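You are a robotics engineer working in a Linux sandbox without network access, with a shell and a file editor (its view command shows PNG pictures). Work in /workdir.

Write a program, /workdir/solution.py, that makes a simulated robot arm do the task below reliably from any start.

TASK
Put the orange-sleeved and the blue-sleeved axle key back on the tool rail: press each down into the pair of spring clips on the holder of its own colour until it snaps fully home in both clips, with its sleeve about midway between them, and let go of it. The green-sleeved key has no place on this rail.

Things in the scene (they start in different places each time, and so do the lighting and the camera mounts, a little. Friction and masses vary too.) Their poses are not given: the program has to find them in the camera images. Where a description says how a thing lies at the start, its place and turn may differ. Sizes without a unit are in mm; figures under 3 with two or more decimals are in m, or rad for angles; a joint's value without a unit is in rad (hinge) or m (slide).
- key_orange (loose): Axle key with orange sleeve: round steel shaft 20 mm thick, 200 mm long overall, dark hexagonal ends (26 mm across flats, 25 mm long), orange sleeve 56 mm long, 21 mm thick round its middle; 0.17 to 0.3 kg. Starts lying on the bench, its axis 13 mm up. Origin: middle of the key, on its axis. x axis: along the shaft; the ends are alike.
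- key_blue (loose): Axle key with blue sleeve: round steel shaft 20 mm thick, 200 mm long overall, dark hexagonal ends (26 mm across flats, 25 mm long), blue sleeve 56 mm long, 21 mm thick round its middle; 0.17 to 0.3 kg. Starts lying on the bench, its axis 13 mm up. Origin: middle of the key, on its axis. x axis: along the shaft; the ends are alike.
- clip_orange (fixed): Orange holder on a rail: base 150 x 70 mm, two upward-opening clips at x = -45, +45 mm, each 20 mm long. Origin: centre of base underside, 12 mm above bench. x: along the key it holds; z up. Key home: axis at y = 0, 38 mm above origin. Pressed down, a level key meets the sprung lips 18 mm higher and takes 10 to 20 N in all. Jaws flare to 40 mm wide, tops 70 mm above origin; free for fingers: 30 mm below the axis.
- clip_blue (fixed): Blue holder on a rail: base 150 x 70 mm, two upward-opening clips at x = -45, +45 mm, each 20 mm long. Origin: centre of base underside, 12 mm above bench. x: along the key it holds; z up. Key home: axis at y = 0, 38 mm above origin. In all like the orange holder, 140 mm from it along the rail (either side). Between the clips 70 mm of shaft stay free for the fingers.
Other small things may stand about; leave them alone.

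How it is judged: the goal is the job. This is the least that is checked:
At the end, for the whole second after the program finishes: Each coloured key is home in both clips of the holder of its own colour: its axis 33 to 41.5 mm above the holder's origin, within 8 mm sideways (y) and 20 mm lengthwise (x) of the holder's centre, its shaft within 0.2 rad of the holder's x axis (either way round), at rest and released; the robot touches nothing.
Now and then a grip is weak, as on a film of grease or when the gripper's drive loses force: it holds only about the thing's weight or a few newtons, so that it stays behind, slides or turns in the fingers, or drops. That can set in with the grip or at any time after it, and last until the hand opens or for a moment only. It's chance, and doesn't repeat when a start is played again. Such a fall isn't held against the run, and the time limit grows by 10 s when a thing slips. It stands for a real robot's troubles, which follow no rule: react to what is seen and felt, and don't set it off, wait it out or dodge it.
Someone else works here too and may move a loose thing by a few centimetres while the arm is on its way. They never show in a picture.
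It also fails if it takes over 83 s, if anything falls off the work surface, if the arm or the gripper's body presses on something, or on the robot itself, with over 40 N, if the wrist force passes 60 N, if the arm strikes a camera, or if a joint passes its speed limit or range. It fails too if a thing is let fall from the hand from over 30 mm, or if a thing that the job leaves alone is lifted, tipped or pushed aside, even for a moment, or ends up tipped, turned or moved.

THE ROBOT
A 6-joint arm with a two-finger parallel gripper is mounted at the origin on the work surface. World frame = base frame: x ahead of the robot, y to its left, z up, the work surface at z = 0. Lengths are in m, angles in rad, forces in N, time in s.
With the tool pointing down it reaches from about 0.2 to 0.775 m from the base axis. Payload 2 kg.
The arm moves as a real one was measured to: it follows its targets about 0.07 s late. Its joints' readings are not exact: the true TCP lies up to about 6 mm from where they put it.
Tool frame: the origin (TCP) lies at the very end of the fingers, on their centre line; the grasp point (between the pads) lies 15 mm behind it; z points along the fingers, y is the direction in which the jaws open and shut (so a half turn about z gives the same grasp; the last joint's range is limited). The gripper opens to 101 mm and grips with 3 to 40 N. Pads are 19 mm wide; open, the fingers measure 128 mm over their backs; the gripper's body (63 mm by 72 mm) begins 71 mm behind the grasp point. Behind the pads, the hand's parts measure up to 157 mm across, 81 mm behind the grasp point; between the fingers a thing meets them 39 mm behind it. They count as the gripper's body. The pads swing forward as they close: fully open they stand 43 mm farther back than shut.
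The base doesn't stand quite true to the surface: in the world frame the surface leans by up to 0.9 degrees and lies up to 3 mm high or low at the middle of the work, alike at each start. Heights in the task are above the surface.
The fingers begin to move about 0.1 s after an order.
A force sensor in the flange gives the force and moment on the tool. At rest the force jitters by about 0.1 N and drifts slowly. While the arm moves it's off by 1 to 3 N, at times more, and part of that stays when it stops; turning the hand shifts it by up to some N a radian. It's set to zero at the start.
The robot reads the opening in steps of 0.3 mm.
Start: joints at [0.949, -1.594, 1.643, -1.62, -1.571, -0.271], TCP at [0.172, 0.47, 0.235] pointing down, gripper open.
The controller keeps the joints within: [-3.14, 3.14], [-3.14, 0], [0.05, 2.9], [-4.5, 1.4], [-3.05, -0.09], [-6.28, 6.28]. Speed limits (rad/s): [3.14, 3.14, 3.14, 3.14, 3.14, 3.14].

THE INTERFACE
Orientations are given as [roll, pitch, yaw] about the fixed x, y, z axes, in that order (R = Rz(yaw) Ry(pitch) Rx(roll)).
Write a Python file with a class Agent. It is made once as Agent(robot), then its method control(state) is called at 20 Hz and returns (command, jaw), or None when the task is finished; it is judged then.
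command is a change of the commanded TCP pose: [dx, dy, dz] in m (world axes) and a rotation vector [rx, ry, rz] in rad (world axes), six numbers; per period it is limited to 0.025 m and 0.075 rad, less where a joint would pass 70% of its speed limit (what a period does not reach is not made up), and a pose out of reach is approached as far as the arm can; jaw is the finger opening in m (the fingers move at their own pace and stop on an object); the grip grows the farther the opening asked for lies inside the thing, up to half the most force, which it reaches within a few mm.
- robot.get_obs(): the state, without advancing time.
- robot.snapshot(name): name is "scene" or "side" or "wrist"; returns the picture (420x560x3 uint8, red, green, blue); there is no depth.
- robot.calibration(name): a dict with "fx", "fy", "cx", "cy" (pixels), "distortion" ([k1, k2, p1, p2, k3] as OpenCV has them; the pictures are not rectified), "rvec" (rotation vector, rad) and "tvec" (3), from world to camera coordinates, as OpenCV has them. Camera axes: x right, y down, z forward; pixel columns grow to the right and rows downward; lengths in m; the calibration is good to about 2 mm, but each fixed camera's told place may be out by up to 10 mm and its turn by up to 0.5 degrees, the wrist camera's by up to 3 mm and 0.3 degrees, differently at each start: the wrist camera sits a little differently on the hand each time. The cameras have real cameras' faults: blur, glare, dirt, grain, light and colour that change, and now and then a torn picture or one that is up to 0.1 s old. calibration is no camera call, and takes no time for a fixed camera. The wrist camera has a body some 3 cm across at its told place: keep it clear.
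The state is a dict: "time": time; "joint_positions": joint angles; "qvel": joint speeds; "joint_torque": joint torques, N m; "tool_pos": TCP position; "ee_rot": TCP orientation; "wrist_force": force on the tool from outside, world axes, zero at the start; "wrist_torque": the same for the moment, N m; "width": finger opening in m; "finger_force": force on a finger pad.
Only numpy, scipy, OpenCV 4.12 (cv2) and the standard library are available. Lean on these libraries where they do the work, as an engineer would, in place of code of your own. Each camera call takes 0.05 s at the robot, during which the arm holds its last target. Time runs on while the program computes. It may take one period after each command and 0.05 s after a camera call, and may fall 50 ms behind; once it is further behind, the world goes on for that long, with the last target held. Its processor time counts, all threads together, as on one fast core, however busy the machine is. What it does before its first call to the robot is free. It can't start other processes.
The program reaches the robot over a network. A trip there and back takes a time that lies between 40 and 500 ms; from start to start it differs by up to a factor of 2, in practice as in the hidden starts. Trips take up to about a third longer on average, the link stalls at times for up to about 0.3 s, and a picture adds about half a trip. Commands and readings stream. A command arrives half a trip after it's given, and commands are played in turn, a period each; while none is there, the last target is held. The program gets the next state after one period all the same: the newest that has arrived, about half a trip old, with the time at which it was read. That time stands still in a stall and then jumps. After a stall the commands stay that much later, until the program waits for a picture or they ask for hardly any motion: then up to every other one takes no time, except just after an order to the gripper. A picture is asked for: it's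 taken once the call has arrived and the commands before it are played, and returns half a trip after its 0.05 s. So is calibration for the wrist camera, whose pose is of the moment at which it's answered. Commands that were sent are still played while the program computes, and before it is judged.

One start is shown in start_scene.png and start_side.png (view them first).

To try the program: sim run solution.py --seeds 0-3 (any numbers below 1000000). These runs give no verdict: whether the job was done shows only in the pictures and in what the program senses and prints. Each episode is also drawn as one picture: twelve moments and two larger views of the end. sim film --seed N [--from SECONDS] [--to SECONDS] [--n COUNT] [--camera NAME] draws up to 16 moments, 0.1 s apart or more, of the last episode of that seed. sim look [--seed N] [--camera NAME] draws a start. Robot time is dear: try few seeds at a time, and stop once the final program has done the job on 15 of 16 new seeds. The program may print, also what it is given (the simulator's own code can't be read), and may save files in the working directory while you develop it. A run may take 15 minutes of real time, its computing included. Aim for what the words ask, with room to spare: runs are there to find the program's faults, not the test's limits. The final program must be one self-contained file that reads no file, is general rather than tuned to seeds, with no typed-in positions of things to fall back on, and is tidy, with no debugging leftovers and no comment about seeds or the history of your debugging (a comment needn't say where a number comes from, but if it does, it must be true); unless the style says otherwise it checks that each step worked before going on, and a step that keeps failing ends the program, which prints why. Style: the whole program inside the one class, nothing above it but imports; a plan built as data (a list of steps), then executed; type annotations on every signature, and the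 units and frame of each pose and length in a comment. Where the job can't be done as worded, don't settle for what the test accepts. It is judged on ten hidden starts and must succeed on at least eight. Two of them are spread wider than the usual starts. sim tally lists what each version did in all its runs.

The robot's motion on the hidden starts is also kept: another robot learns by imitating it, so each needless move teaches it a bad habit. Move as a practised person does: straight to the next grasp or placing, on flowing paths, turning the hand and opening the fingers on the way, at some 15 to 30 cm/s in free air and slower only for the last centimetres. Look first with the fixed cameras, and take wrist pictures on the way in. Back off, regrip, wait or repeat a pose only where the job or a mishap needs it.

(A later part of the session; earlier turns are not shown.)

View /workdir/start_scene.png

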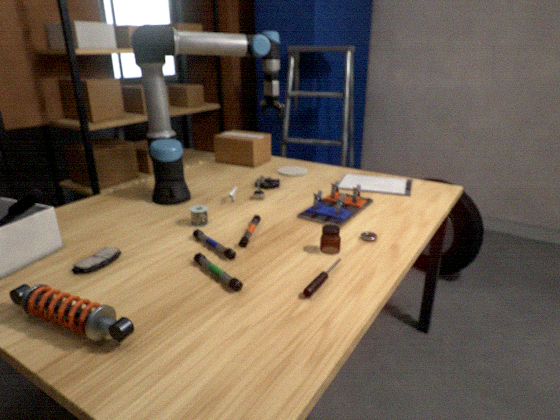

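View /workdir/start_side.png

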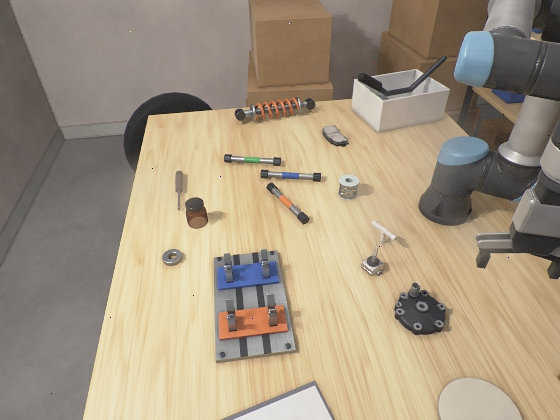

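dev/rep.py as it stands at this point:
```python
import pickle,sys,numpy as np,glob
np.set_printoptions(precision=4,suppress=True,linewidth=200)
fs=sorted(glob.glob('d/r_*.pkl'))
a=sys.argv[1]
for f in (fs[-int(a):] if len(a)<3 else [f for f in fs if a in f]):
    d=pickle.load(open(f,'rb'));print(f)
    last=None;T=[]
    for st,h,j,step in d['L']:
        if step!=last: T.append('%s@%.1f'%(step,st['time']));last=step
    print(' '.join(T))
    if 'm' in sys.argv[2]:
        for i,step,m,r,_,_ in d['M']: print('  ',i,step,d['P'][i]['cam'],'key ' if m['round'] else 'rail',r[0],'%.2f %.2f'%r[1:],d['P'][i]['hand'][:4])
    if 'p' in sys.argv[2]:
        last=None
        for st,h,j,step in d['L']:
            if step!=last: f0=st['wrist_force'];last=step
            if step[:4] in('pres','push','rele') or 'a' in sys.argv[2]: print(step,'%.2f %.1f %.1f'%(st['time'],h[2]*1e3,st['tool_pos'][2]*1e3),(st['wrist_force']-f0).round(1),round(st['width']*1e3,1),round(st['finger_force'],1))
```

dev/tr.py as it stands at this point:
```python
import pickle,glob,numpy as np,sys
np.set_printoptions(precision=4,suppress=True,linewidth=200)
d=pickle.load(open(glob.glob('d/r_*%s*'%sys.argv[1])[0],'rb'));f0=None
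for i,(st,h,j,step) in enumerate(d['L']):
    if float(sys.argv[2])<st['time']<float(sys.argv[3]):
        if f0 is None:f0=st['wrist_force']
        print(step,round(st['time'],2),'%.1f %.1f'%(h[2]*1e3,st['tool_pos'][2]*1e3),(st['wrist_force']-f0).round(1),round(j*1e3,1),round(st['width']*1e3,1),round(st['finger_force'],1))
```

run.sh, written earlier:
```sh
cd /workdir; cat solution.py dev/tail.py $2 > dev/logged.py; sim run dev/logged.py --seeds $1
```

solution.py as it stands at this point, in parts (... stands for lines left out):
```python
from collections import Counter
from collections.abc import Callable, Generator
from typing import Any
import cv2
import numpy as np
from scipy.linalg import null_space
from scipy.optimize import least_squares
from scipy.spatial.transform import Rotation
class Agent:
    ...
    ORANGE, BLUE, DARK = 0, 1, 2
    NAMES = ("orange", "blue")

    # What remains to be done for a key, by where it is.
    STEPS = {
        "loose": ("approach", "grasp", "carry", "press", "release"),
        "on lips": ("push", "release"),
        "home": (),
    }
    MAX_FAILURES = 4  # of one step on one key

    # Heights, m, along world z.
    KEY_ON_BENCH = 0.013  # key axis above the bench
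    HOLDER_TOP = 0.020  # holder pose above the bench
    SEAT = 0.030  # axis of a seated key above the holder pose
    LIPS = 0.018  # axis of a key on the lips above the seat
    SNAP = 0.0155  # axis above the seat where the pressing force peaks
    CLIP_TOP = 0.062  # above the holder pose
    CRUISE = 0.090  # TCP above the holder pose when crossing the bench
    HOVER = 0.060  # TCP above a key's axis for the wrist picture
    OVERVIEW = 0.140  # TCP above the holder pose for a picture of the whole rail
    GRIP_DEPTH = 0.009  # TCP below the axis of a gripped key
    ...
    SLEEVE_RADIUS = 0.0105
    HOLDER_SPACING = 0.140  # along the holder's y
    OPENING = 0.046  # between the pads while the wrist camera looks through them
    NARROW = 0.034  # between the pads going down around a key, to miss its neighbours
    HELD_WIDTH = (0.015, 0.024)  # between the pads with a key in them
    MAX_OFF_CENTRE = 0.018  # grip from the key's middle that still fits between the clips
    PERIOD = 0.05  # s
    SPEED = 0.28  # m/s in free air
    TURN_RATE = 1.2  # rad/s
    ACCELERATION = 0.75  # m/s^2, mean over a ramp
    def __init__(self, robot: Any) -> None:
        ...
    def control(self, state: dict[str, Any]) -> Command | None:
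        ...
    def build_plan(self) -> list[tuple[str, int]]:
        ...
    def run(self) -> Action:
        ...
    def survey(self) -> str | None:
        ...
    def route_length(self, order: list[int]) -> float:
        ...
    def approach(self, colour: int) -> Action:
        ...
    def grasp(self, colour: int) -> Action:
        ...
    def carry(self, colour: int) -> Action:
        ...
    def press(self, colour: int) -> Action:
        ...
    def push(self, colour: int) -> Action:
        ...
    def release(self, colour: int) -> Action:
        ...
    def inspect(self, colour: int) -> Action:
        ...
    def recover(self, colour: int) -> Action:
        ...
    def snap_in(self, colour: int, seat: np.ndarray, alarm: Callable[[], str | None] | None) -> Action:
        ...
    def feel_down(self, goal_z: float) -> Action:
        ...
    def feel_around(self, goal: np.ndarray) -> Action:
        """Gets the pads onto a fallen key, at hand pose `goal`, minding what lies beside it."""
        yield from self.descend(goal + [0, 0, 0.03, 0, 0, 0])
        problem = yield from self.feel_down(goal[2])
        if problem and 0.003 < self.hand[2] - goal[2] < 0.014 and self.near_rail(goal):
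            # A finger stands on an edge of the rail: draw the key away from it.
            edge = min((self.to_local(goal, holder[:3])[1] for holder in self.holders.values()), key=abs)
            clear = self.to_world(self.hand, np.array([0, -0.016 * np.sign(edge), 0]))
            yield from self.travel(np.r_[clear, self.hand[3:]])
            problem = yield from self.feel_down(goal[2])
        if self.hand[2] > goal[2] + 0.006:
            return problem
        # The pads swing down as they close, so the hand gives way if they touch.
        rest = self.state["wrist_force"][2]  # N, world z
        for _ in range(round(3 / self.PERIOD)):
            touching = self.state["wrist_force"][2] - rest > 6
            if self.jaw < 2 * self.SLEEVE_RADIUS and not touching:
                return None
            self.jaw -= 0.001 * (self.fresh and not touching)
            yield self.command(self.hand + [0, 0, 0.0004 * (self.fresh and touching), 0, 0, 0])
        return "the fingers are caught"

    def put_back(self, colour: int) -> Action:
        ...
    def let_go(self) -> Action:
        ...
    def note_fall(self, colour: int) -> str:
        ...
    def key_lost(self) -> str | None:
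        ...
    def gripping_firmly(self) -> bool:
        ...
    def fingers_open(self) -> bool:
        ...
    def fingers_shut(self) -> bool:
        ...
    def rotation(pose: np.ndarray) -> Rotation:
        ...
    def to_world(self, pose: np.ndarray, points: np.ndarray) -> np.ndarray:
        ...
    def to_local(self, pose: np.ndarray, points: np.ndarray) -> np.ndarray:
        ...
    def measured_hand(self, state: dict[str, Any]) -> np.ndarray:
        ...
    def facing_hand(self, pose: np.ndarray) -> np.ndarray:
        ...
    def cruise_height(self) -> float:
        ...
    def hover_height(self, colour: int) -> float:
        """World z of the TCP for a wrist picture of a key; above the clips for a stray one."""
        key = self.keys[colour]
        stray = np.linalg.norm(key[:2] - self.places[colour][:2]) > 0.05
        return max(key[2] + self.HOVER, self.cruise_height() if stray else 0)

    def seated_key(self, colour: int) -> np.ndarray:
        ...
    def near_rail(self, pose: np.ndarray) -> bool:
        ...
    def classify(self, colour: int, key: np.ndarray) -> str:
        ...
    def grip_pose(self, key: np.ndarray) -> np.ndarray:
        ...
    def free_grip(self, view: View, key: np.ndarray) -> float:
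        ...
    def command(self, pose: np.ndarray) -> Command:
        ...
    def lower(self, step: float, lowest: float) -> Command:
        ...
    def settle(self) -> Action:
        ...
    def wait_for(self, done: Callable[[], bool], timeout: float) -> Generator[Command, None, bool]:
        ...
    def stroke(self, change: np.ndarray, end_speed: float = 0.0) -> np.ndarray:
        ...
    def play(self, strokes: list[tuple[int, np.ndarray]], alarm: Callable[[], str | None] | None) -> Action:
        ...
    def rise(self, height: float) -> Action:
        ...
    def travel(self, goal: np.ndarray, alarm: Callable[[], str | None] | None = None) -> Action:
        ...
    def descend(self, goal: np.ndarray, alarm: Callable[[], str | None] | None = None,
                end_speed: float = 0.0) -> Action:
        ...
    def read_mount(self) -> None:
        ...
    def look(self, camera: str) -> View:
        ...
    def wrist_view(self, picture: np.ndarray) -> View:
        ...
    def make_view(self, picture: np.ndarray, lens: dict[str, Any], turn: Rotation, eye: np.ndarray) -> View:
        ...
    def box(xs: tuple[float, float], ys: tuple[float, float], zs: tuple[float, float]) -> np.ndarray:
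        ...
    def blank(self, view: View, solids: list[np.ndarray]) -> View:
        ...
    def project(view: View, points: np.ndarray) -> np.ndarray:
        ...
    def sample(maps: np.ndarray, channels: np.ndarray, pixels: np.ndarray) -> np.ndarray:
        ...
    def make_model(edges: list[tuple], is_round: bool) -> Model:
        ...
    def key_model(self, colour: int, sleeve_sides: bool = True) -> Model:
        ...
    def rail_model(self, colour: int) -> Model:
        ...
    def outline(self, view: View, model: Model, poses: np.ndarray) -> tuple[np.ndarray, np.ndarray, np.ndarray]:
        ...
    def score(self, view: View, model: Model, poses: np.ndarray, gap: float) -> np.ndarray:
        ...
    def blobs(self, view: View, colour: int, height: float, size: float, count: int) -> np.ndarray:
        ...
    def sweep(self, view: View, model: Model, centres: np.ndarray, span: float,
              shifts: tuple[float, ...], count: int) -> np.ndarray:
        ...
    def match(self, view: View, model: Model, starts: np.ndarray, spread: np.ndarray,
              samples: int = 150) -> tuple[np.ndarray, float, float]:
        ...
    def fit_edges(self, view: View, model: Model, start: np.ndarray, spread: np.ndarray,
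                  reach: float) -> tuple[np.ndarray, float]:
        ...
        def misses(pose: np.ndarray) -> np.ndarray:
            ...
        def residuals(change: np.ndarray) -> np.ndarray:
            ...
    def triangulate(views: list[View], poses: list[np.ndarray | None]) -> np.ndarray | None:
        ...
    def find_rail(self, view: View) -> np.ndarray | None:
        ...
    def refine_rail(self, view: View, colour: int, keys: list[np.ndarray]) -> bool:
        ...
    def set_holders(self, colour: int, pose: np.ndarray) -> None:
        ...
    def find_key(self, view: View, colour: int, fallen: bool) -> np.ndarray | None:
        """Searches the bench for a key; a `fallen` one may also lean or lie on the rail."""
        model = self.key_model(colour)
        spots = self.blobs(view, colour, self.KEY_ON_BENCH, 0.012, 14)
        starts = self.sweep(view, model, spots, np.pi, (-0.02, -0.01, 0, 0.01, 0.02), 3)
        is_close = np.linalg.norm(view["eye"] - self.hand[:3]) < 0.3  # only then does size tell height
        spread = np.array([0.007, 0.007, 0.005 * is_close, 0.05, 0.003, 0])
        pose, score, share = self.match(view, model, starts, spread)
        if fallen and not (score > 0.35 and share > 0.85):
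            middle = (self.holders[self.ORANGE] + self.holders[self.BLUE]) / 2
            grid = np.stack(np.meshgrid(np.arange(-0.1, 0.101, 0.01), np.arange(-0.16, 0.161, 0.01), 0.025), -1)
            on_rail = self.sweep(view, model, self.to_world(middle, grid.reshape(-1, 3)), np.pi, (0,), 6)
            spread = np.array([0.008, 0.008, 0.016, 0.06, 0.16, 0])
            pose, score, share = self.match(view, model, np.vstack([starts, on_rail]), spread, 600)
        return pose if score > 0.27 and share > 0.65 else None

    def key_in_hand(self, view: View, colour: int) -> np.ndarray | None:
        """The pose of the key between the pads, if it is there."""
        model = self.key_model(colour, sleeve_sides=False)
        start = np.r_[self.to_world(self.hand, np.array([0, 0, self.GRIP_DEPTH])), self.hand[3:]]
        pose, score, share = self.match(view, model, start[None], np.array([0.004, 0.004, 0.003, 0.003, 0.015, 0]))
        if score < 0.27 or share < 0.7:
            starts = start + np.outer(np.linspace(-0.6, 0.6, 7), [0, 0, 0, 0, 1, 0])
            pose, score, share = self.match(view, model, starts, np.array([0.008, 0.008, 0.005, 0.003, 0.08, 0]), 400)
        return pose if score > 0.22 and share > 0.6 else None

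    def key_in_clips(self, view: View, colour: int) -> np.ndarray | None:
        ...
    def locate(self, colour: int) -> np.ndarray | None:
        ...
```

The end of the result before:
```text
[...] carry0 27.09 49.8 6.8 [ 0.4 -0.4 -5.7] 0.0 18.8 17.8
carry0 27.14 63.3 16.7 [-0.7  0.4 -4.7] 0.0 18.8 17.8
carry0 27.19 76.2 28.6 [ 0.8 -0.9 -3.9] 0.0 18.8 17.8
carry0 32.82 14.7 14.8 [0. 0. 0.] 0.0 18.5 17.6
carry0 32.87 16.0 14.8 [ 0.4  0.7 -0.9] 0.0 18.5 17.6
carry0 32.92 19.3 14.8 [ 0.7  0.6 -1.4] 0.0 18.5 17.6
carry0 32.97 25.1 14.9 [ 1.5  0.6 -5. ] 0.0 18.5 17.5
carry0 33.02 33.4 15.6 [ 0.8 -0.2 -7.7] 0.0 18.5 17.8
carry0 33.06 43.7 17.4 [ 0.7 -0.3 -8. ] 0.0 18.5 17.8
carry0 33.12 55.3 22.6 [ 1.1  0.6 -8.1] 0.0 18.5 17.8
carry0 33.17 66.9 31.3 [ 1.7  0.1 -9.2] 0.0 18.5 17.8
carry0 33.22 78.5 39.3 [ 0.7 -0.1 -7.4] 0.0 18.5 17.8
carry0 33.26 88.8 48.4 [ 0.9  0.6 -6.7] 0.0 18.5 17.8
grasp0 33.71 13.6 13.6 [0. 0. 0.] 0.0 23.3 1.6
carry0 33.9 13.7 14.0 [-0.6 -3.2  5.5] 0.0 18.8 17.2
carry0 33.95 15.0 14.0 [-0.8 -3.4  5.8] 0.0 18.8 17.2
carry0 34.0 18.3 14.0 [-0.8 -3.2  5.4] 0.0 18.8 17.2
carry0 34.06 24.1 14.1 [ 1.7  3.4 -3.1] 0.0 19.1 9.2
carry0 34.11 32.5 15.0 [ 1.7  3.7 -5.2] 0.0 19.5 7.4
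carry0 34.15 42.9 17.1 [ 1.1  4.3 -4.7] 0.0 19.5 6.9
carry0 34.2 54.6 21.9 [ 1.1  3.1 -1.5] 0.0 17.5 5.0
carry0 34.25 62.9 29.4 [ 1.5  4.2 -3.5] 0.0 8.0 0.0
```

```bash
cd /workdir; python3 - <<'E'
s=open('solution.py').read()
def rep(a,b):
    global s
    assert s.count(a)==1,(s.count(a),a)
    s=s.replace(a,b)
rep('''        if problem and 0.003 < self.hand[2] - goal[2] < 0.014 and self.near_rail(goal):
            # A finger stands on an edge of the rail: draw the key away from it.
            edge = min((self.to_local(goal, holder[:3])[1] for holder in self.holders.values()), key=abs)
            clear = self.to_world(self.hand, np.array([0, -0.016 * np.sign(edge), 0]))
''','''        if problem and self.hand[2] - goal[2] < 0.014 and self.near_rail(goal):
            # A finger stands on the edge of a base or of the rail: draw the key away from it.
            nearest = min((self.to_local(goal, holder[:3])[1] for holder in self.holders.values()), key=abs)
            shift = min(abs(self.HOLDER_SPACING / 2 - abs(nearest)), 0.016)
            clear = self.to_world(self.hand, np.array([0, -np.sign(nearest) * shift, 0]))
''')
rep("return pose if score > 0.27 and share > 0.65 else None","return pose if score > 0.3 and share > 0.65 else None")
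open('solution.py','w').write(s)
E
cat > dev/f_turn.py <<'E'

Logged=Agent
class Agent(Logged):
    def grip_pose(s,key):
        p=super().grip_pose(key)
        if not hasattr(s,'off') and s.step[:5]=='grasp': s.off=1;p[:3]=s.to_world(p,np.array([.009,0,-.001]))
        return p
    def fault(s,out):
        if not hasattr(s,'n'): s.n=0;s.m=0
        if s.step=='carry%d'%s.order[0] and s.hand[2]>.1 and s.n<14:
            s.n+=1;return out[0],.0200
        if s.step=='press%d'%s.order[1] and s.hand[2]<.104 and s.m<5:
            s.m+=1;return out[0],.027
        return out
E
bash dev/run.sh 15-16 dev/f_turn.py; python3 dev/rep.py 2 m | grep -v "scene"
```

```text
seed 15: ran (30.33 s, 0.71 s of it while the program computed)
  peaks (forces smoothed over 0.04 s; joint_speed as a share of its limit): {'wrist_N': 16.31, 'joint_speed': 0.34}
  printed:
    7.0 s, orange key, carry: it slipped out of the fingers.
    Both keys are home.
    /workdir/d/r_1799219129931.pkl
seed 16: ran (31.84 s, 1.48 s of it while the program computed)
  peaks (forces smoothed over 0.04 s; joint_speed as a share of its limit): {'wrist_N': 19.02, 'joint_speed': 0.45}; upsets: ['key_orange was moved 20 mm at 3.2 s']
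  printed:
    7.1 s, blue key, carry: it slipped out of the fingers.
    20.4 s, orange key, carry: it slipped out of the fingers.
    22.8 s, orange key, carry: it slipped out of the fingers.
    Both keys are home.
    /workdir/d/r_1799219151995.pkl
seed 15 drawn, picture: /workdir/pics/film_39_15.png
seed 16 drawn, picture: /workdir/pics/film_39_16.png
2 run
d/r_1799219129931.pkl
approach0@0.0 grasp0@4.0 carry0@5.2 recover0@7.0 approach0@7.1 grasp0@9.0 carry0@13.8 press0@16.4 release0@18.3 approach1@18.6 grasp1@21.1 carry1@22.3 press1@25.5 release1@27.3 inspect1@27.6 inspect0@28.5
   2 approach0 wrist key  [ 0.6311 -0.1656  0.008   2.0473  0.0008 -0.    ] 0.62 0.98 [ 0.6321 -0.1571  0.073   2.0267]
   3 grasp0 wrist key  [ 0.6313 -0.1651  0.0076  2.0481  0.0105  0.    ] 0.39 0.95 [ 0.627  -0.1576 -0.002   2.0473]
   4 recover0 wrist key  [ 0.6221 -0.1058  0.009   2.2022 -0.0042 -0.    ] 0.44 1.00 [0.5461 0.1375 0.11   2.6575]
   5 approach0 wrist key  [ 0.6169 -0.1052  0.0086  2.201   0.0051 -0.    ] 0.60 1.00 [ 0.6221 -0.1058  0.11    2.2022]
   6 grasp0 wrist key  [ 0.6152 -0.1055  0.0077  2.202   0.01   -0.    ] 0.41 1.00 [ 0.6169 -0.1052 -0.0004  2.201 ]
   7 carry0 wrist key  [ 0.5054  0.28    0.118   2.9589 -0.0051  0.    ] 0.43 1.00 [0.5065 0.2818 0.11   2.956 ]
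   7 carry0 wrist rail [ 0.5066  0.27    0.0175  6.1159 -0.0013  0.002 ] 0.57 0.90 [0.5065 0.2818 0.11   2.956 ]
   8 approach1 wrist key  [ 0.4721 -0.2148  0.006   0.705  -0.0087 -0.    ] 0.62 1.00 [ 0.4695 -0.2074  0.073   3.8348]
   9 grasp1 wrist key  [ 0.472  -0.215   0.0057  3.8449  0.0243 -0.    ] 0.39 1.00 [ 0.4721 -0.2148 -0.003   3.8466]
   10 carry1 wrist key  [0.5291 0.4055 0.1159 2.9723 0.0176 0.    ] 0.42 1.00 [0.5299 0.4081 0.1077 2.9743]
   10 carry1 wrist rail [ 0.5324  0.407   0.0177  6.1135 -0.0013  0.002 ] 0.42 0.89 [0.5299 0.4081 0.1077 2.9743]
   11 inspect1 wrist rail [ 0.5319  0.4065  0.0177  6.1153 -0.0013  0.002 ] 0.50 0.93 [0.5331 0.4096 0.1577 2.974 ]
   11 inspect1 wrist key  [ 0.5335  0.4072  0.0481  6.1102 -0.0055  0.002 ] 0.60 0.88 [0.5331 0.4096 0.1577 2.974 ]
   12 inspect0 wrist rail [ 0.5091  0.2686  0.0175  6.1161 -0.0013  0.002 ] 0.49 0.95 [0.5331 0.4096 0.1577 2.974 ]
   12 inspect0 wrist key  [ 0.5096  0.2684  0.0492  6.1058 -0.0084  0.002 ] 0.38 0.96 [0.5331 0.4096 0.1577 2.974 ]
d/r_1799219151995.pkl
approach1@0.0 grasp1@3.8 carry1@5.0 recover1@7.1 approach1@7.2 grasp1@8.4 carry1@13.1 press1@14.6 release1@16.4 approach0@16.7 grasp0@18.7 carry0@19.9 recover0@20.4 approach0@20.5 grasp0@21.0 carry0@22.2 recover0@22.8 approach0@22.9 grasp0@23.4 carry0@24.6 press0@27.2 release0@28.9 inspect0@29.2 inspect1@30.1
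   2 approach1 wrist key  [ 0.4927 -0.1415  0.0062  2.832  -0.0033  0.    ] 0.65 1.00 [ 0.5066 -0.1423  0.073  -0.2507]
   3 grasp1 wrist key  [ 0.4929 -0.1414  0.0066 -0.3068  0.0049 -0.    ] 0.41 1.00 [ 0.5013 -0.1442 -0.0038 -0.3095]
   4 carry1 wrist key  [ 0.6012  0.0182  0.122  -0.0573 -0.0081 -0.    ] 0.17 0.15 [ 0.5844  0.01    0.11   -0.0593]
   4 carry1 wrist key  [ 0.5731 -0.0023  0.1203 -0.0565 -0.6088 -0.    ] 0.30 0.60 [ 0.5844  0.01    0.11   -0.0593]
   5 recover1 wrist rail [ 0.5712  0.0152  0.0154  3.0962  0.0012 -0.0047] 0.61 0.96 [ 0.5844  0.01    0.11   -0.0593]
   5 recover1 wrist key  [ 0.5622  0.0012  0.0541  3.0808  0.2074 -0.0047] 0.21 0.57 [ 0.5844  0.01    0.11   -0.0593]
   5 recover1 wrist key  [ 0.5326 -0.0797  0.0118 -0.0529 -0.0076  0.    ] 0.48 0.86 [ 0.5844  0.01    0.11   -0.0593]
   6 approach1 wrist key  [ 0.5292 -0.0795  0.0088  3.0878  0.0069  0.    ] 0.62 0.84 [ 0.5326 -0.0797  0.1061 -0.0529]
   6 approach1 wrist key  [ 0.5304 -0.0796  0.0127  3.0888  0.041   0.    ] 0.64 0.89 [ 0.5326 -0.0797  0.1061 -0.0529]
   7 grasp1 wrist key  [ 0.532  -0.0794  0.0129 -0.0523 -0.0641  0.    ] 0.42 0.90 [ 0.5304 -0.0796  0.0037 -0.0528]
   8 carry1 wrist key  [ 0.5698  0.0149  0.1098 -0.0449 -0.0108  0.    ] 0.43 1.00 [ 0.5712  0.0152  0.1061 -0.0454]
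   8 carry1 wrist rail [ 0.5719  0.0155  0.0154  3.0981  0.0012 -0.0047] 0.60 0.98 [ 0.5712  0.0152  0.1061 -0.0454]
   9 approach0 wrist key  [ 0.4397 -0.2753  0.004   0.9801 -0.0027  0.    ] 0.66 1.00 [ 0.4338 -0.2735  0.073   0.9711]
   10 grasp0 wrist key  [ 0.4399 -0.2751  0.0046  0.9796 -0.0006 -0.    ] 0.40 1.00 [ 0.4397 -0.2753 -0.005   0.9801]
   11 recover0 wrist key  [ 0.439  -0.2747  0.004   0.9787 -0.0017  0.    ] 0.40 0.86 [ 0.4397 -0.2751  0.0668  0.9797]
   12 approach0 wrist key  [ 0.4394 -0.2751  0.0042  0.9785 -0.0059 -0.    ] 0.65 1.00 [ 0.439  -0.2747  0.064   0.9787]
   13 grasp0 wrist key  [ 0.44   -0.2752  0.0047  0.9801 -0.0091 -0.    ] 0.38 1.00 [ 0.4394 -0.2751 -0.0048  0.9785]
   14 recover0 wrist key  [ 0.4388 -0.2745  0.0039  0.9769 -0.0044  0.    ] 0.37 0.86 [ 0.4394 -0.2749  0.0669  0.9781]
   15 approach0 wrist key  [ 0.439  -0.2749  0.0039  0.977  -0.0034 -0.    ] 0.65 1.00 [ 0.4388 -0.2745  0.0639  0.9769]
   16 grasp0 wrist key  [ 0.4394 -0.2748  0.0046  0.9758 -0.0066  0.    ] 0.41 1.00 [ 0.439  -0.2749 -0.0051  0.977 ]
   17 carry0 wrist key  [ 0.5784  0.1554  0.1159 -0.0454 -0.0172  0.    ] 0.44 1.00 [ 0.578   0.1553  0.1061 -0.0435]
   17 carry0 wrist rail [ 0.5804  0.1543  0.0161  3.098   0.0012 -0.0047] 0.44 1.00 [ 0.578   0.1553  0.1061 -0.0435]
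   18 inspect0 wrist rail [ 0.5803  0.1541  0.0161  3.0954  0.0012 -0.0047] 0.57 0.95 [ 0.58    0.1542  0.1561 -0.0417]
   18 inspect0 wrist key  [ 0.5807  0.154   0.046   3.0973 -0.0068 -0.0047] 0.66 1.00 [ 0.58    0.1542  0.1561 -0.0417]
   19 inspect1 wrist rail [ 0.5739  0.0142  0.0154  3.0962  0.0012 -0.0047] 0.56 0.98 [ 0.58    0.1542  0.1561 -0.0417]
   19 inspect1 wrist key  [ 0.5734  0.0152  0.0462  3.1007  0.0091 -0.0047] 0.64 1.00 [ 0.58    0.1542  0.1561 -0.0417]
```

```bash
cd /workdir; python3 - <<'E'
s=open('solution.py').read()
def rep(a,b):
    global s
    assert s.count(a)==1,(s.count(a),a)
    s=s.replace(a,b)
rep("MAX_FAILURES = 4","MAX_FAILURES = 6")
rep('''        return pose if score > 0.22 and share > 0.6 else None
''','''        between_pads = abs(self.to_local(self.hand, pose[:3])[1]) < 0.007
        return pose if between_pads and score > 0.22 and share > 0.6 else None
''')
open('solution.py','w').write(s)
E
sed -i 's/np.array(\[.009,0,-.001\])/np.array([.015,0,-.002])/; s/return out\[0\],.0200/return out[0],.01975/; s/s.n<14/s.n<8/; s/s.m<5/s.m<9/' dev/f_turn.py; bash dev/run.sh 17-18 dev/f_turn.py; python3 dev/rep.py 2 m | grep -v "scene"; python3 dev/tr.py 151995 19.8 20.5
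```

```text
seed 17: ran (21.75 s, 0.85 s of it while the program computed)
  peaks (forces smoothed over 0.04 s; joint_speed as a share of its limit): {'wrist_N': 15.75, 'joint_speed': 0.52}
  printed:
    5.6 s, orange key, carry: it slipped out of the fingers.
    Both keys are home.
    /workdir/d/r_1799219214911.pkl
seed 18: ran (33.74 s, 1.55 s of it while the program computed)
  peaks (forces smoothed over 0.04 s; joint_speed as a share of its limit): {'wrist_N': 19.36, 'joint_speed': 0.44}; upsets: ['key_orange was moved 35 mm at 3.9 s']
  printed:
    21.4 s, orange key, inspect: not seen in its seat.
    Both keys are home.
    /workdir/d/r_1799219220789.pkl
seed 17 drawn, picture: /workdir/pics/film_41_17.png
seed 18 drawn, picture: /workdir/pics/film_41_18.png
2 run
d/r_1799219214911.pkl
approach0@0.0 grasp0@3.9 carry0@5.1 recover0@5.6 approach0@5.9 grasp0@6.7 carry0@7.8 press0@9.7 release0@11.5 approach1@11.8 grasp1@13.9 carry1@14.8 press1@17.3 release1@18.9 inspect1@19.1 inspect0@20.0
   2 approach0 wrist key  [ 0.4538 -0.2192  0.0046  0.3268  0.0006  0.    ] 0.68 1.00 [ 0.457  -0.2242  0.073   0.299 ]
   3 grasp0 wrist key  [ 0.4538 -0.2191  0.0047  0.3248  0.0013  0.    ] 0.42 1.00 [ 0.4681 -0.2144 -0.0064  0.3268]
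   4 recover0 wrist key  [ 0.4538 -0.2189  0.0047  0.3242 -0.0072  0.    ] 0.63 1.00 [ 0.4681 -0.2144  0.0646  0.3268]
   5 approach0 wrist key  [ 0.4535 -0.2186  0.0044  0.3257 -0.0002  0.    ] 0.67 1.00 [ 0.4538 -0.2189  0.0647  0.3242]
   6 grasp0 wrist key  [ 0.4538 -0.2185  0.005   0.3243  0.003  -0.    ] 0.42 1.00 [ 0.4535 -0.2186 -0.0046  0.3257]
   7 carry0 wrist key  [ 0.5192  0.0297  0.1193 -0.0453 -0.0225  0.    ] 0.45 1.00 [ 0.5187  0.0304  0.11   -0.0486]
   7 carry0 wrist rail [ 0.5168  0.0333  0.016   6.2448 -0.0001 -0.0012] 0.52 0.91 [ 0.5187  0.0304  0.11   -0.0486]
   8 approach1 wrist key  [ 0.6002 -0.188   0.0057  1.4519 -0.0035 -0.    ] 0.65 1.00 [ 0.6057 -0.1949  0.073   1.4367]
   9 grasp1 wrist key  [ 0.6002 -0.1875  0.0066  1.4522 -0.0041 -0.    ] 0.41 1.00 [ 0.6002 -0.188  -0.0033  1.4519]
   10 carry1 wrist key  [ 0.5226  0.1732  0.1158 -0.0411 -0.0167  0.    ] 0.44 0.95 [ 0.5222  0.1732  0.106  -0.0384]
   10 carry1 wrist rail [ 0.5249  0.1723  0.0158  6.247  -0.0001 -0.0012] 0.44 0.96 [ 0.5222  0.1732  0.106  -0.0384]
   11 inspect1 wrist rail [ 0.5239  0.172   0.0158  6.245  -0.0001 -0.0012] 0.56 0.97 [ 0.5244  0.1722  0.1558 -0.0335]
   11 inspect1 wrist key  [ 0.5252  0.1719  0.0455  6.2463  0.0034 -0.0012] 0.62 1.00 [ 0.5244  0.1722  0.1558 -0.0335]
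   12 inspect0 wrist rail [ 0.5189  0.0321  0.016   6.2451 -0.0001 -0.0012] 0.56 0.98 [ 0.5244  0.1722  0.1558 -0.0335]
   12 inspect0 wrist key  [ 0.5185  0.0326  0.0455  6.2467 -0.0049 -0.0012] 0.69 1.00 [ 0.5244  0.1722  0.1558 -0.0335]
d/r_1799219220789.pkl
approach0@0.0 grasp0@4.5 carry0@5.8 press0@8.9 release0@11.6 approach1@11.8 grasp1@14.0 carry1@15.2 press1@18.0 release1@19.6 inspect1@20.0 recover0@20.9 approach0@21.7 grasp0@23.0 carry0@27.3 press0@28.2 release0@30.6 inspect1@30.9 inspect0@31.8
   2 approach0 wrist key  [ 0.4765 -0.3697  0.0036  2.4854 -0.0007  0.    ] 0.48 1.00 [ 0.4483 -0.3774  0.073   2.4566]
   3 grasp0 wrist key  [ 0.4767 -0.37    0.0039  2.4829 -0.0068 -0.    ] 0.39 1.00 [ 0.4647 -0.3606 -0.0074  2.4854]
   4 carry0 wrist key  [ 0.5709  0.2173  0.1143  2.9731  0.0179 -0.    ] 0.18 0.25 [0.5715 0.2175 0.11   2.974 ]
   4 carry0 wrist key  [ 0.5752  0.2189  0.1251  2.9762 -0.5817 -0.    ] 0.39 0.61 [0.5715 0.2175 0.11   2.974 ]
   4 carry0 wrist rail [ 0.5691  0.2055  0.0188  6.1311 -0.0005 -0.0027] 0.40 0.89 [0.5715 0.2175 0.11   2.974 ]
   5 approach1 wrist key  [ 0.5223 -0.1767  0.006   2.8394  0.0029  0.    ] 0.65 0.93 [ 0.5247 -0.1652  0.073   2.8133]
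   6 grasp1 wrist key  [ 0.5218 -0.1762  0.007   2.841  -0.0004 -0.    ] 0.42 1.00 [ 0.5223 -0.1767 -0.003   2.8394]
   7 carry1 wrist key  [ 0.5897  0.3453  0.118   2.9922 -0.0065  0.    ] 0.43 1.00 [0.5903 0.3439 0.1088 2.9895]
   7 carry1 wrist rail [ 0.5927  0.3424  0.0184  6.1243 -0.0005 -0.0027] 0.50 1.00 [0.5903 0.3439 0.1088 2.9895]
   8 inspect1 wrist rail [ 0.5922  0.3425  0.0184  6.1311 -0.0005 -0.0027] 0.52 0.95 [0.5934 0.341  0.1584 2.9801]
   8 inspect1 wrist key  [ 0.5935  0.3418  0.0487  6.1272 -0.0066 -0.0027] 0.60 1.00 [0.5934 0.341  0.1584 2.9801]
   9 inspect0 wrist rail [ 0.5711  0.2042  0.0188  6.1309 -0.0005 -0.0027] 0.51 0.93 [0.5934 0.341  0.1584 2.9801]
   9 inspect0 wrist key  [ 0.5865  0.201   0.0484  6.1197  0.0114 -0.0027] 0.44 0.88 [0.5934 0.341  0.1584 2.9801]
   10 inspect0 wrist rail [ 0.5711  0.2042  0.0188  6.1316 -0.0005 -0.0027] 0.52 0.93 [0.5934 0.341  0.1584 2.9801]
   10 inspect0 wrist key  [ 0.5865  0.2013  0.049   6.1228  0.0035 -0.0027] 0.42 0.88 [0.5934 0.341  0.1584 2.9801]
   11 recover0 wrist rail [ 0.571   0.2042  0.0188  6.1306 -0.0005 -0.0027] 0.52 0.93 [0.5934 0.341  0.1584 2.9801]
   11 recover0 wrist key  [ 0.5865  0.2013  0.0489  6.1216  0.0056 -0.0027] 0.43 0.88 [0.5934 0.341  0.1584 2.9801]
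   12 approach0 wrist key  [0.5899 0.2126 0.0166 1.9783 0.0006 0.    ] 0.26 0.45 [0.5865 0.2013 0.1089 2.98  ]
   12 approach0 wrist key  [0.5843 0.2022 0.0474 2.9888 0.0173 0.    ] 0.51 0.86 [0.5865 0.2013 0.1089 2.98  ]
   13 grasp0 wrist key  [0.5841 0.2024 0.048  2.9898 0.0043 0.    ] 0.37 1.00 [0.5843 0.2022 0.0384 2.9888]
   14 carry0 wrist key  [0.5732 0.2072 0.1159 2.9894 0.0678 0.    ] 0.28 0.55 [0.571  0.2042 0.1088 2.989 ]
   14 carry0 wrist key  [ 0.5714  0.2054  0.1166  2.99    0.2431 -0.    ] 0.40 1.00 [0.571  0.2042 0.1088 2.989 ]
   14 carry0 wrist rail [ 0.5683  0.2054  0.0188  6.1307 -0.0005 -0.0027] 0.50 1.00 [0.571  0.2042 0.1088 2.989 ]
   15 inspect1 wrist rail [ 0.59    0.3444  0.0184  6.1337 -0.0005 -0.0027] 0.56 0.97 [0.5661 0.2045 0.1584 2.9882]
   15 inspect1 wrist key  [ 0.5916  0.3426  0.0495  6.1288 -0.0078 -0.0027] 0.56 0.97 [0.5661 0.2045 0.1584 2.9882]
   16 inspect0 wrist rail [ 0.5693  0.206   0.0188  6.1331 -0.0005 -0.0027] 0.56 0.97 [0.5661 0.2045 0.1584 2.9882]
   16 inspect0 wrist key  [ 0.5681  0.2055  0.0468  6.1289 -0.0129 -0.0027] 0.60 0.97 [0.5661 0.2045 0.1584 2.9882]
carry0 19.86 -4.8 -5.0 [0. 0. 0.] 0.0 18.8 16.1
carry0 19.91 -3.6 -4.8 [  2.8  -2.4 -11.6] 0.0 18.8 17.1
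carry0 19.94 -0.3 -4.8 [  2.6  -2.4 -11.8] 0.0 18.8 17.1
carry0 20.01 5.6 -4.8 [  3.4  -2.8 -13.4] 0.0 18.8 17.2
carry0 20.06 14.2 -4.5 [  4.   -3.1 -17.4] 0.0 19.1 13.8
carry0 20.11 25.1 -2.9 [  3.7  -4.1 -16.9] 0.0 19.5 7.3
carry0 20.16 37.6 0.6 [  3.3  -3.5 -17.5] 0.0 19.5 6.4
carry0 20.2 50.6 5.6 [  3.4  -2.6 -15.2] 0.0 17.5 4.5
carry0 20.25 59.7 14.0 [  3.5  -3.7 -18. ] 0.0 7.7 0.0
carry0 20.31 64.9 26.5 [  4.3  -4.2 -15.6] 0.0 0.3 0.0
carry0 20.34 66.8 34.7 [  4.4  -3.7 -14.9] 0.0 0.0 0.0
recover0 20.41 66.8 50.9 [  3.5  -3.4 -14.6] 46.0 -0.0 0.0
recover0 20.46 66.8 59.8 [  4.   -3.1 -14.9] 46.0 -0.0 0.0
```

```bash
cd /workdir; python3 - <<'E'
s=open('solution.py').read()
def rep(a,b):
    global s
    assert s.count(a)==1,(s.count(a),a)
    s=s.replace(a,b)
rep('''above the clips for a stray one."""
        key = self.keys[colour]
        stray = np.linalg.norm(key[:2] - self.places[colour][:2]) > 0.05
        return max(key[2] + self.HOVER, self.cruise_height() if stray else 0)
''','''above the clips for a fallen one."""
        return max(self.keys[colour][2] + self.HOVER, self.cruise_height() if colour in self.fallen else 0)
''')
open('solution.py','w').write(s)
E
sed -n 1,520p solution.py
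```

```text
from collections import Counter
from collections.abc import Callable, Generator
from typing import Any

import cv2
import numpy as np
from scipy.linalg import null_space
from scipy.optimize import least_squares
from scipy.spatial.transform import Rotation


class Agent:
    """Clips the orange and the blue axle key into the holders of their colours.

    Units are m, rad, N and s throughout. A pose is [x, y, z, yaw, pitch, roll] in the
    world frame, with R = Rz(yaw) Ry(pitch) Rx(roll):
      key     middle of its axis, x along the shaft;
      holder  centre of the top of its base, x along the key it holds, z up;
      hand    the TCP, x along the pads, z from the fingertips back to the wrist
              (so pitch = roll = 0 points the fingers straight down).
    Steps and moves are generators: they yield one command per period and return what
    went wrong, or None.
    """

    Command = tuple[np.ndarray, float]
    Action = Generator[Command, None, str | None]
    View = dict[str, np.ndarray]
    Model = dict[str, Any]

    # Key colours; with DARK they also index the feature maps of a view.
    ORANGE, BLUE, DARK = 0, 1, 2
    NAMES = ("orange", "blue")

    # What remains to be done for a key, by where it is.
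    STEPS = {
        "loose": ("approach", "grasp", "carry", "press", "release"),
        "on lips": ("push", "release"),
        "home": (),
    }
    MAX_FAILURES = 6  # of one step on one key

    # Heights, m, along world z.
    KEY_ON_BENCH = 0.013  # key axis above the bench
    HOLDER_TOP = 0.020  # holder pose above the bench
    SEAT = 0.030  # axis of a seated key above the holder pose
    LIPS = 0.018  # axis of a key on the lips above the seat
    SNAP = 0.0155  # axis above the seat where the pressing force peaks
    CLIP_TOP = 0.062  # above the holder pose
    CRUISE = 0.090  # TCP above the holder pose when crossing the bench
    HOVER = 0.060  # TCP above a key's axis for the wrist picture
    OVERVIEW = 0.140  # TCP above the holder pose for a picture of the whole rail
    GRIP_DEPTH = 0.009  # TCP below the axis of a gripped key

    # Other lengths, m.
    SLEEVE_RADIUS = 0.0105
    HOLDER_SPACING = 0.140  # along the holder's y
    OPENING = 0.046  # between the pads while the wrist camera looks through them
    NARROW = 0.034  # between the pads going down around a key, to miss its neighbours
    HELD_WIDTH = (0.015, 0.024)  # between the pads with a key in them
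    MAX_OFF_CENTRE = 0.018  # grip from the key's middle that still fits between the clips

    PERIOD = 0.05  # s
    SPEED = 0.28  # m/s in free air
    TURN_RATE = 1.2  # rad/s
    ACCELERATION = 0.75  # m/s^2, mean over a ramp

    def __init__(self, robot: Any) -> None:
        self.robot = robot
        self.state: dict[str, Any] = {}
        self.fresh = True  # false while the link stalls
        self.hand = np.zeros(6)  # commanded hand pose
        self.jaw = self.OPENING  # commanded opening, m
        self.mount: dict[str, Any] = {}  # wrist camera: lens, and place in the hand frame
        self.keys: dict[int, np.ndarray] = {}  # latest known poses
        self.places: dict[int, np.ndarray] = {}  # the keys' poses before they were first picked up
        self.holders: dict[int, np.ndarray] = {}
        self.rail_measured = False  # by the wrist camera
        self.order = [self.ORANGE, self.BLUE]
        self.where = dict.fromkeys(self.order, "loose")
        self.fallen: set[int] = set()  # keys that have come down somewhere else
        self.carrying = False
        self.grip_offset = 0.0  # m along the key's x, from its middle
        self.seat_pose = np.zeros(6)  # hand pose that puts the carried key home
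        self.rng = np.random.default_rng(0)
        self.job = self.run()

    def control(self, state: dict[str, Any]) -> Command | None:
        self.fresh = state["time"] != self.state.get("time")
        self.state = state
        return next(self.job, None)

    # ---------------------------------------------------------------- plan

    def build_plan(self) -> list[tuple[str, int]]:
        """The steps still to do, as (method name, key colour)."""
        plan = [(step, colour) for colour in self.order for step in self.STEPS[self.where[colour]]]
        return plan + [("inspect", colour) for colour in reversed(self.order)]

    def run(self) -> Action:
        """Surveys the bench, then executes the plan, planning anew after each mishap."""
        self.hand = self.measured_hand(self.state)
        problem = self.survey()
        if problem:
            print(f"Giving up: {problem}.")
            return problem
        plan = self.build_plan()
        failures: Counter[tuple[str, int]] = Counter()
        while plan:
            step, colour = plan.pop(0)
            problem = yield from getattr(self, step)(colour)
            if problem:
                failures[step, colour] += 1
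                print(f"{self.state['time']:.1f} s, {self.NAMES[colour]} key, {step}: {problem}.")
                if failures[step, colour] >= self.MAX_FAILURES:
                    print(f"Giving up: step '{step}' keeps failing.")
                    return problem
                plan = [("recover", colour)]
            elif step == "recover":
                plan = self.build_plan()
        print("Both keys are home.")
        return None

    def survey(self) -> str | None:
        """Finds the rail and both keys with the fixed cameras and picks the shorter order."""
        self.read_mount()
        for _ in range(3):
            views = [self.look("side"), self.look("scene")]
            if not self.holders:
                rail = self.triangulate(views, [self.find_rail(view) for view in views])
                if rail is not None:
                    self.set_holders(self.ORANGE, rail)
            for colour in set(self.order) - set(self.keys):
                key = self.triangulate(views, [self.find_key(view, colour, False) for view in views])
                if key is not None:
                    self.keys[colour], self.places[colour] = key, key.copy()
            if self.holders and len(self.keys) == 2:
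                self.order = min(self.order, self.order[::-1], key=self.route_length)
                return None
        return "the fixed cameras don't show " + ("both keys" if self.holders else "the rail")

    def route_length(self, order: list[int]) -> float:
        """Length, m in the world's xy plane, of the hand's route for this order of keys."""
        stops = [self.hand] + [poses[c] for c in order for poses in (self.keys, self.holders)]
        return float(np.linalg.norm(np.diff(np.array(stops)[:, :2], axis=0), axis=1).sum())

    # ---------------------------------------------------------------- steps

    def approach(self, colour: int) -> Action:
        """Brings the open hand over the key and measures it with the wrist camera."""
        self.jaw = self.OPENING
        for _ in range(3):
            hover = self.facing_hand(self.keys[colour])
            hover[2] = self.hover_height(colour)
            hover[4:] = 0
            yield from self.travel(hover)
            yield from self.settle()
            for anywhere in (colour in self.fallen, True):
                view = self.look("wrist")
                key = self.find_key(view, colour, anywhere)
                if key is not None:
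                    break
            else:
                return "not seen under the hand"
            self.keys[colour] = key = self.facing_hand(key)
            if self.classify(colour, key) != "loose":
                return "it lies in its clips already"
            if np.linalg.norm(key[:2] - self.hand[:2]) < 0.04 and abs(key[3] - self.hand[3]) < 0.3:
                self.grip_offset = self.free_grip(view, key) if colour in self.fallen else 0.0
                return None
        return "it keeps moving"

    def grasp(self, colour: int) -> Action:
        """Lowers the fingers around the sleeve and grips it."""
        self.jaw = self.NARROW
        goal = self.grip_pose(self.keys[colour])
        if colour in self.fallen:
            problem = yield from self.feel_around(goal)
            if problem:
                return problem
        else:
            self.places[colour] = self.keys[colour].copy()
            yield from self.descend(goal)
        self.jaw = 0.0
        yield self.command(self.hand)
        seen = self.key_in_hand(self.look("wrist"), colour)  # while the fingers close
        if not (yield from self.wait_for(self.gripping_firmly, 0.8)):
            return "no firm grip"
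        if abs(self.grip_offset) > self.MAX_OFF_CENTRE:
            self.carrying = True
            return "its middle is blocked, so it has to be laid down clear first"
        if seen is not None and abs(self.to_local(self.hand, seen[:3])[0]) > self.MAX_OFF_CENTRE:
            return "not gripped by its middle"
        self.carrying = True
        return None

    def carry(self, colour: int) -> Action:
        """Takes the key over its holder and measures both in one wrist picture."""
        hover = self.facing_hand(self.holders[colour])
        hover[2] = max(self.cruise_height(), self.hand[2] + 0.05)
        hover[4:] = 0
        problem = yield from self.travel(hover, self.key_lost)
        if not problem:
            yield from self.settle()
        for _ in range(2):
            if problem or self.key_lost():
                return self.note_fall(colour)
            view = self.look("wrist")
            key = self.key_in_hand(view, colour)
            if key is not None and self.refine_rail(view, colour, [key]):
                break
            yield from self.settle()
        else:
            if key is None and self.state["finger_force"] < 0.2:
                return self.note_fall(colour)
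            return "it isn't seen in the hand" if key is None else "its holder isn't seen"
        offset = self.to_local(self.hand, key[:3])
        if abs(offset[0]) > self.MAX_OFF_CENTRE or abs(key[4]) > 0.6:
            return "it has shifted in the fingers"
        # Key and holder share the camera's mounting error, so it cancels here.
        holder = self.facing_hand(self.holders[colour])
        pose = np.zeros(6)
        pose[3] = self.hand[3] + holder[3] - key[3]
        pose[4] = -np.clip(key[4], -0.35, 0.35) if abs(key[4]) > 0.08 else 0
        pose[:3] = holder[:3] + [0, 0, self.SEAT] - self.to_world(pose, offset)
        self.seat_pose = pose
        return None

    def press(self, colour: int) -> Action:
        """Presses the gripped key through the lips and onto its seat."""
        problem = yield from self.snap_in(colour, self.seat_pose, self.key_lost)
        self.carrying = False
        self.keys[colour] = self.seated_key(colour)
        return problem

    def push(self, colour: int) -> Action:
        """Pushes a key that lies on the lips home with the tips of the shut fingers."""
        pose = self.facing_hand(self.seated_key(colour))
        pose[2] += self.SLEEVE_RADIUS
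        pose[4:] = 0
        self.jaw = 0.0
        yield from self.travel(np.r_[pose[:2], self.cruise_height(), pose[3:]])
        if not (yield from self.wait_for(self.fingers_shut, 1.5)):
            return "the fingers don't shut"
        return (yield from self.snap_in(colour, pose, None))

    def release(self, colour: int) -> Action:
        """Lets go of the seated key."""
        self.where[colour] = "home"
        return (yield from self.let_go())

    def inspect(self, colour: int) -> Action:
        """Rises from the rail and checks in a wrist picture that the key is home."""
        if self.hand[2] < self.holders[colour][2] + self.OVERVIEW - 0.01:
            yield from self.rise(self.holders[colour][2] + self.OVERVIEW)
            yield from self.settle()
        for _ in range(2):
            key = self.key_in_clips(self.look("wrist"), colour)
            if key is not None and self.classify(colour, key) == "home":
                return None
        return "not seen in its seat"

    def recover(self, colour: int) -> Action:
        """Frees the hand after a mishap and finds out where the key is now."""
        if self.carrying:
            yield from self.put_back(colour)
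        problem = yield from self.let_go()
        if problem:
            return problem
        self.jaw = self.OPENING
        yield from self.rise(self.hover_height(colour))
        yield from self.settle()
        key = self.locate(colour)
        if key is None:
            lookout = np.r_[self.keys[colour][:2], self.cruise_height() + 0.1, self.hand[3], 0, 0]
            yield from self.travel(lookout)
            yield from self.settle()
            key = self.locate(colour)
        if key is None:
            return "no camera shows it"
        self.keys[colour] = key
        self.where[colour] = self.classify(colour, key)
        self.fallen.discard(colour)
        if np.linalg.norm(key[:3] - self.places[colour][:3]) > 0.015:
            self.fallen.add(colour)
        return None

    # ---------------------------------------------------------------- parts of steps

    def snap_in(self, colour: int, seat: np.ndarray, alarm: Callable[[], str | None] | None) -> Action:
        """Moves down to the hand pose `seat`, feeling for the lips' snap and then the seat.

        The seat is stiff and the readings come late, so the command may lead the measured
        height only by a set distance: that bounds the force however slow the link is.
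        """
        rest = self.state["wrist_force"][2]  # N, world z
        speed = 0.03  # m/s through the lips
        problem = yield from self.descend(seat + [0, 0, self.LIPS + 0.006, 0, 0, 0], alarm, speed)
        if problem:
            return problem
        seat_z, height = seat[2], np.inf  # m, world z
        peak, trough, snapped = 0.0, np.inf, False  # N
        for _ in range(round(6 / self.PERIOD)):
            if alarm and (problem := alarm()):
                return problem
            stopped = self.fresh and height - self.state["tool_pos"][2] < 0.0003
            force, height = self.state["wrist_force"][2] - rest, self.state["tool_pos"][2]
            snapped = snapped or (peak > 6 and force < 0.6 * peak)
            if snapped:
                trough = min(trough, force)
                if stopped and force > trough + 5 and height < seat_z + 0.004:
                    return None
            elif force > max(peak, 6) and 0.007 < height - seat[2] < self.LIPS + 0.008:
                peak, seat_z = force, height - self.SNAP
            if force > 32:
                return "it jams"
            if height < (seat_z - 0.004 if peak else seat_z + 0.004):
                return "no seat felt" if snapped else "no snap felt"
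            step = np.clip(0.4 * (self.hand[2] - seat_z), 0.01 * self.PERIOD, speed * self.PERIOD)
            lowest = max(min(seat_z + 0.001, height - 0.0016), height - (0.0065 if force < 24 else 0.004))
            yield self.lower(step, lowest)
        return "it doesn't go in"

    def feel_down(self, goal_z: float) -> Action:
        """Creeps down to world height `goal_z`; stops just short of anything in the way."""
        yield from self.settle()
        rest = self.state["wrist_force"][2]  # N, world z
        for _ in range(round(12 / self.PERIOD)):
            height = self.state["tool_pos"][2]
            if self.state["wrist_force"][2] - rest > 6:
                yield from self.rise(height + 0.002)
                yield from self.settle()
                break
            if height < goal_z + 0.0005:
                return None
            yield self.lower(0.02 * self.PERIOD, max(goal_z, height - 0.0026))
        return "the fingers met something"

    def feel_around(self, goal: np.ndarray) -> Action:
        """Gets the pads onto a fallen key, at hand pose `goal`, minding what lies beside it."""
        yield from self.descend(goal + [0, 0, 0.03, 0, 0, 0])
        problem = yield from self.feel_down(goal[2])
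        if problem and self.hand[2] - goal[2] < 0.014 and self.near_rail(goal):
            # A finger stands on the edge of a base or of the rail: draw the key away from it.
            nearest = min((self.to_local(goal, holder[:3])[1] for holder in self.holders.values()), key=abs)
            shift = min(abs(self.HOLDER_SPACING / 2 - abs(nearest)), 0.016)
            clear = self.to_world(self.hand, np.array([0, -np.sign(nearest) * shift, 0]))
            yield from self.travel(np.r_[clear, self.hand[3:]])
            problem = yield from self.feel_down(goal[2])
        if self.hand[2] > goal[2] + 0.006:
            return problem
        # The pads swing down as they close, so the hand gives way if they touch.
        rest = self.state["wrist_force"][2]  # N, world z
        for _ in range(round(3 / self.PERIOD)):
            touching = self.state["wrist_force"][2] - rest > 6
            if self.jaw < 2 * self.SLEEVE_RADIUS and not touching:
                return None
            self.jaw -= 0.001 * (self.fresh and not touching)
            yield self.command(self.hand + [0, 0, 0.0004 * (self.fresh and touching), 0, 0, 0])
        return "the fingers are caught"

    def put_back(self, colour: int) -> Action:
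        """Lays a key that sits badly in the fingers down where it first lay."""
        self.carrying = False
        spot = self.grip_pose(self.facing_hand(self.places[colour]))
        if (yield from self.travel(np.r_[spot[:2], self.cruise_height(), spot[3:]], self.key_lost)):
            return self.note_fall(colour)
        self.keys[colour] = self.places[colour].copy()
        yield from self.descend(spot + [0, 0, 0.06, 0, 0, 0])
        return (yield from self.feel_down(spot[2]))

    def let_go(self) -> Action:
        """Takes the load off the fingers and opens them, unless they hold nothing."""
        if self.key_lost():
            return None
        self.jaw = self.OPENING
        if self.state["tool_pos"][2] - self.hand[2] < 0.004:
            yield self.command(np.r_[self.hand[:2], self.state["tool_pos"][2], self.hand[3:]])
        opened = yield from self.wait_for(self.fingers_open, 1.5)
        return None if opened else "the fingers don't open"

    def note_fall(self, colour: int) -> str:
        """Records that the key has left the fingers, somewhere below the hand."""
        self.carrying = False
        self.keys[colour][:2] = self.state["tool_pos"][:2]
        return "it slipped out of the fingers"

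    def key_lost(self) -> str | None:
        return "it slipped out of the fingers" if self.state["width"] < self.HELD_WIDTH[0] else None

    def gripping_firmly(self) -> bool:
        return self.HELD_WIDTH[0] < self.state["width"] < self.HELD_WIDTH[1] and self.state["finger_force"] > 10

    def fingers_open(self) -> bool:
        return self.state["width"] > self.NARROW - 0.004

    def fingers_shut(self) -> bool:
        return self.state["width"] < 0.004

    # ---------------------------------------------------------------- geometry

    @staticmethod
    def rotation(pose: np.ndarray) -> Rotation:
        return Rotation.from_euler("ZYX", pose[..., 3:])

    def to_world(self, pose: np.ndarray, points: np.ndarray) -> np.ndarray:
        """Points given in the frame of `pose`, in the world frame."""
        return pose[:3] + points @ self.rotation(pose).as_matrix().T

    def to_local(self, pose: np.ndarray, points: np.ndarray) -> np.ndarray:
        """Points given in the world frame, in the frame of `pose`."""
        return (points - pose[:3]) @ self.rotation(pose).as_matrix()

    def measured_hand(self, state: dict[str, Any]) -> np.ndarray:
        """The hand pose that the joints report, its yaw unwrapped to the commanded one."""
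        turn = Rotation.from_euler("xyz", state["ee_rot"]) * Rotation.from_euler("x", np.pi)
        pose = np.r_[state["tool_pos"], turn.as_euler("ZYX")]
        pose[3] += 2 * np.pi * round((self.hand[3] - pose[3]) / (2 * np.pi))
        return pose

    def facing_hand(self, pose: np.ndarray) -> np.ndarray:
        """The pose of a thing with like ends, turned by half turns to the hand's yaw."""
        halves = round((np.clip(self.hand[3], -3.5, 3.5) - pose[3]) / np.pi)
        return np.r_[pose[:3], pose[3] + halves * np.pi, pose[4:] * (-1) ** halves]

    def cruise_height(self) -> float:
        """World z of the TCP at which a carried key clears the clips."""
        return max(holder[2] for holder in self.holders.values()) + self.CRUISE

    def hover_height(self, colour: int) -> float:
        """World z of the TCP for a wrist picture of a key; above the clips for a fallen one."""
        return max(self.keys[colour][2] + self.HOVER, self.cruise_height() if colour in self.fallen else 0)

    def seated_key(self, colour: int) -> np.ndarray:
        """The pose of the key when it is home."""
        return self.holders[colour] + [0, 0, self.SEAT, 0, 0, 0]

    def near_rail(self, pose: np.ndarray) -> bool:
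        """Whether fingers around this pose could come down on the rail."""
        return any((abs(self.to_local(h, pose[:3])[:2]) < 0.13).all() for h in self.holders.values())

    def classify(self, colour: int, key: np.ndarray) -> str:
        """Where the key is, judged by its shaft at the two clips (in the seated key's frame)."""
        shaft = self.to_local(self.seated_key(colour), self.to_world(key, np.outer([-0.045, 0.045], [1, 0, 0])))
        if abs(shaft[:, 0].mean()) > 0.012 or abs(shaft[:, 1]).max() > 0.007:
            return "loose"
        if shaft[:, 2].max() < self.LIPS / 2:
            return "home"
        return "on lips" if shaft[:, 2].max() < self.LIPS + 0.008 else "loose"

    def grip_pose(self, key: np.ndarray) -> np.ndarray:
        """The hand pose that grips the key at the chosen offset, tilted with it if it leans."""
        pose = np.r_[key[:4], np.clip(key[4], -0.5, 0.5) if abs(key[4]) > 0.05 else 0, 0]
        pose[:3] = self.to_world(pose, np.array([self.grip_offset, 0, -self.GRIP_DEPTH]))
        return pose

    def free_grip(self, view: View, key: np.ndarray) -> float:
        """The offset, m along the key's x, nearest its middle at which both fingers have room."""
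        offsets = np.array([0, 0.007, -0.007, 0.014, -0.014, 0.028, -0.028, 0.04, -0.04])
        jaws = np.array([[x, y, 0] for x in (-0.053, -0.037, 0.037, 0.053) for y in (-0.02, 0, 0.02)])
        clips = np.vstack([self.to_world(holder, jaws) for holder in self.holders.values()])
        clips[:, 2] = key[2]
        along, across = self.to_local(key, clips)[:, :2].T
        gaps = np.maximum(abs(along - offsets[:, None]) - 0.012, abs(across) - self.NARROW / 2 - 0.014)
        merit = 2.0 * (gaps.min(axis=1) > 0.002)
        if key[2] < min(holder[2] for holder in self.holders.values()):
            # On the bench, there is room where the fingers' footprints have the bench's colour.
            footprints = np.array([[x, y, 0] for x in np.linspace(-0.012, 0.012, 7)
                                   for y in (-0.029, -0.023, -0.017, 0.017, 0.023, 0.029)])
            pixels = self.project(view, self.to_world(key, footprints + offsets[:, None, None] * [1, 0, 0]))
            tint = self.sample(view["ratios"], np.full(len(footprints), self.BLUE), pixels)
            tint -= np.nanpercentile(view["ratios"][self.BLUE, ::4, ::4], 35)
            merit += (abs(tint) > 0.14).mean(axis=1) < 0.08
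        return float(offsets[merit.argmax()])

    # ---------------------------------------------------------------- motion

    def command(self, pose: np.ndarray) -> Command:
        """The command that makes `pose` the commanded hand pose."""
        turn = self.rotation(pose) * self.rotation(self.hand).inv()
        change = np.r_[pose[:3] - self.hand[:3], turn.as_rotvec()]
        self.hand = pose.copy()
        return change, self.jaw

    def lower(self, step: float, lowest: float) -> Command:
        """Goes down by up to `step` m, but not below world z `lowest` and not in a stall."""
        drop = np.clip(self.hand[2] - lowest, 0, step) if self.fresh else 0
        return self.command(self.hand - [0, 0, drop, 0, 0, 0])

    def settle(self) -> Action:
        """Lets the arm catch up with its target, as a wrist picture may be slightly old."""
        for _ in range(2):
            yield self.command(self.hand)
        return None

    def wait_for(self, done: Callable[[], bool], timeout: float) -> Generator[Command, None, bool]:
        """Holds still until `done`, for at most `timeout` s of fresh readings."""
        while not done() and timeout > 0:
            timeout -= self.PERIOD * self.fresh
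            yield self.command(self.hand)
        return done()

    def stroke(self, change: np.ndarray, end_speed: float = 0.0) -> np.ndarray:
        """Splits a change of pose into one row per period, with smooth speed ramps."""
        length = max(np.linalg.norm(change[:3]), np.linalg.norm(change[3:]) * self.SPEED / self.TURN_RATE)
        if length < 1e-6:
            return np.zeros((0, 6))
        ramp = min(self.SPEED / self.ACCELERATION, np.sqrt(length / self.ACCELERATION))
        top_speed = ramp * self.ACCELERATION
        count = int(np.ceil((length / top_speed + ramp) / self.PERIOD))
        time = (np.arange(count) + 0.5) * self.PERIOD
        up = np.sin(np.pi / 2 * np.minimum(time / ramp, 1)) ** 2
        speed = up * (end_speed + (top_speed - end_speed) * up[::-1])
        return np.outer(speed / speed.sum(), change)

    def play(self, strokes: list[tuple[int, np.ndarray]], alarm: Callable[[], str | None] | None) -> Action:
        """Plays overlapping strokes, each given with its first period; brakes on an alarm."""
        path = np.zeros((max(start + len(rows) for start, rows in strokes), 6))
        for start, rows in strokes:
            path[start:start + len(rows)] += rows
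        for change in path:
```

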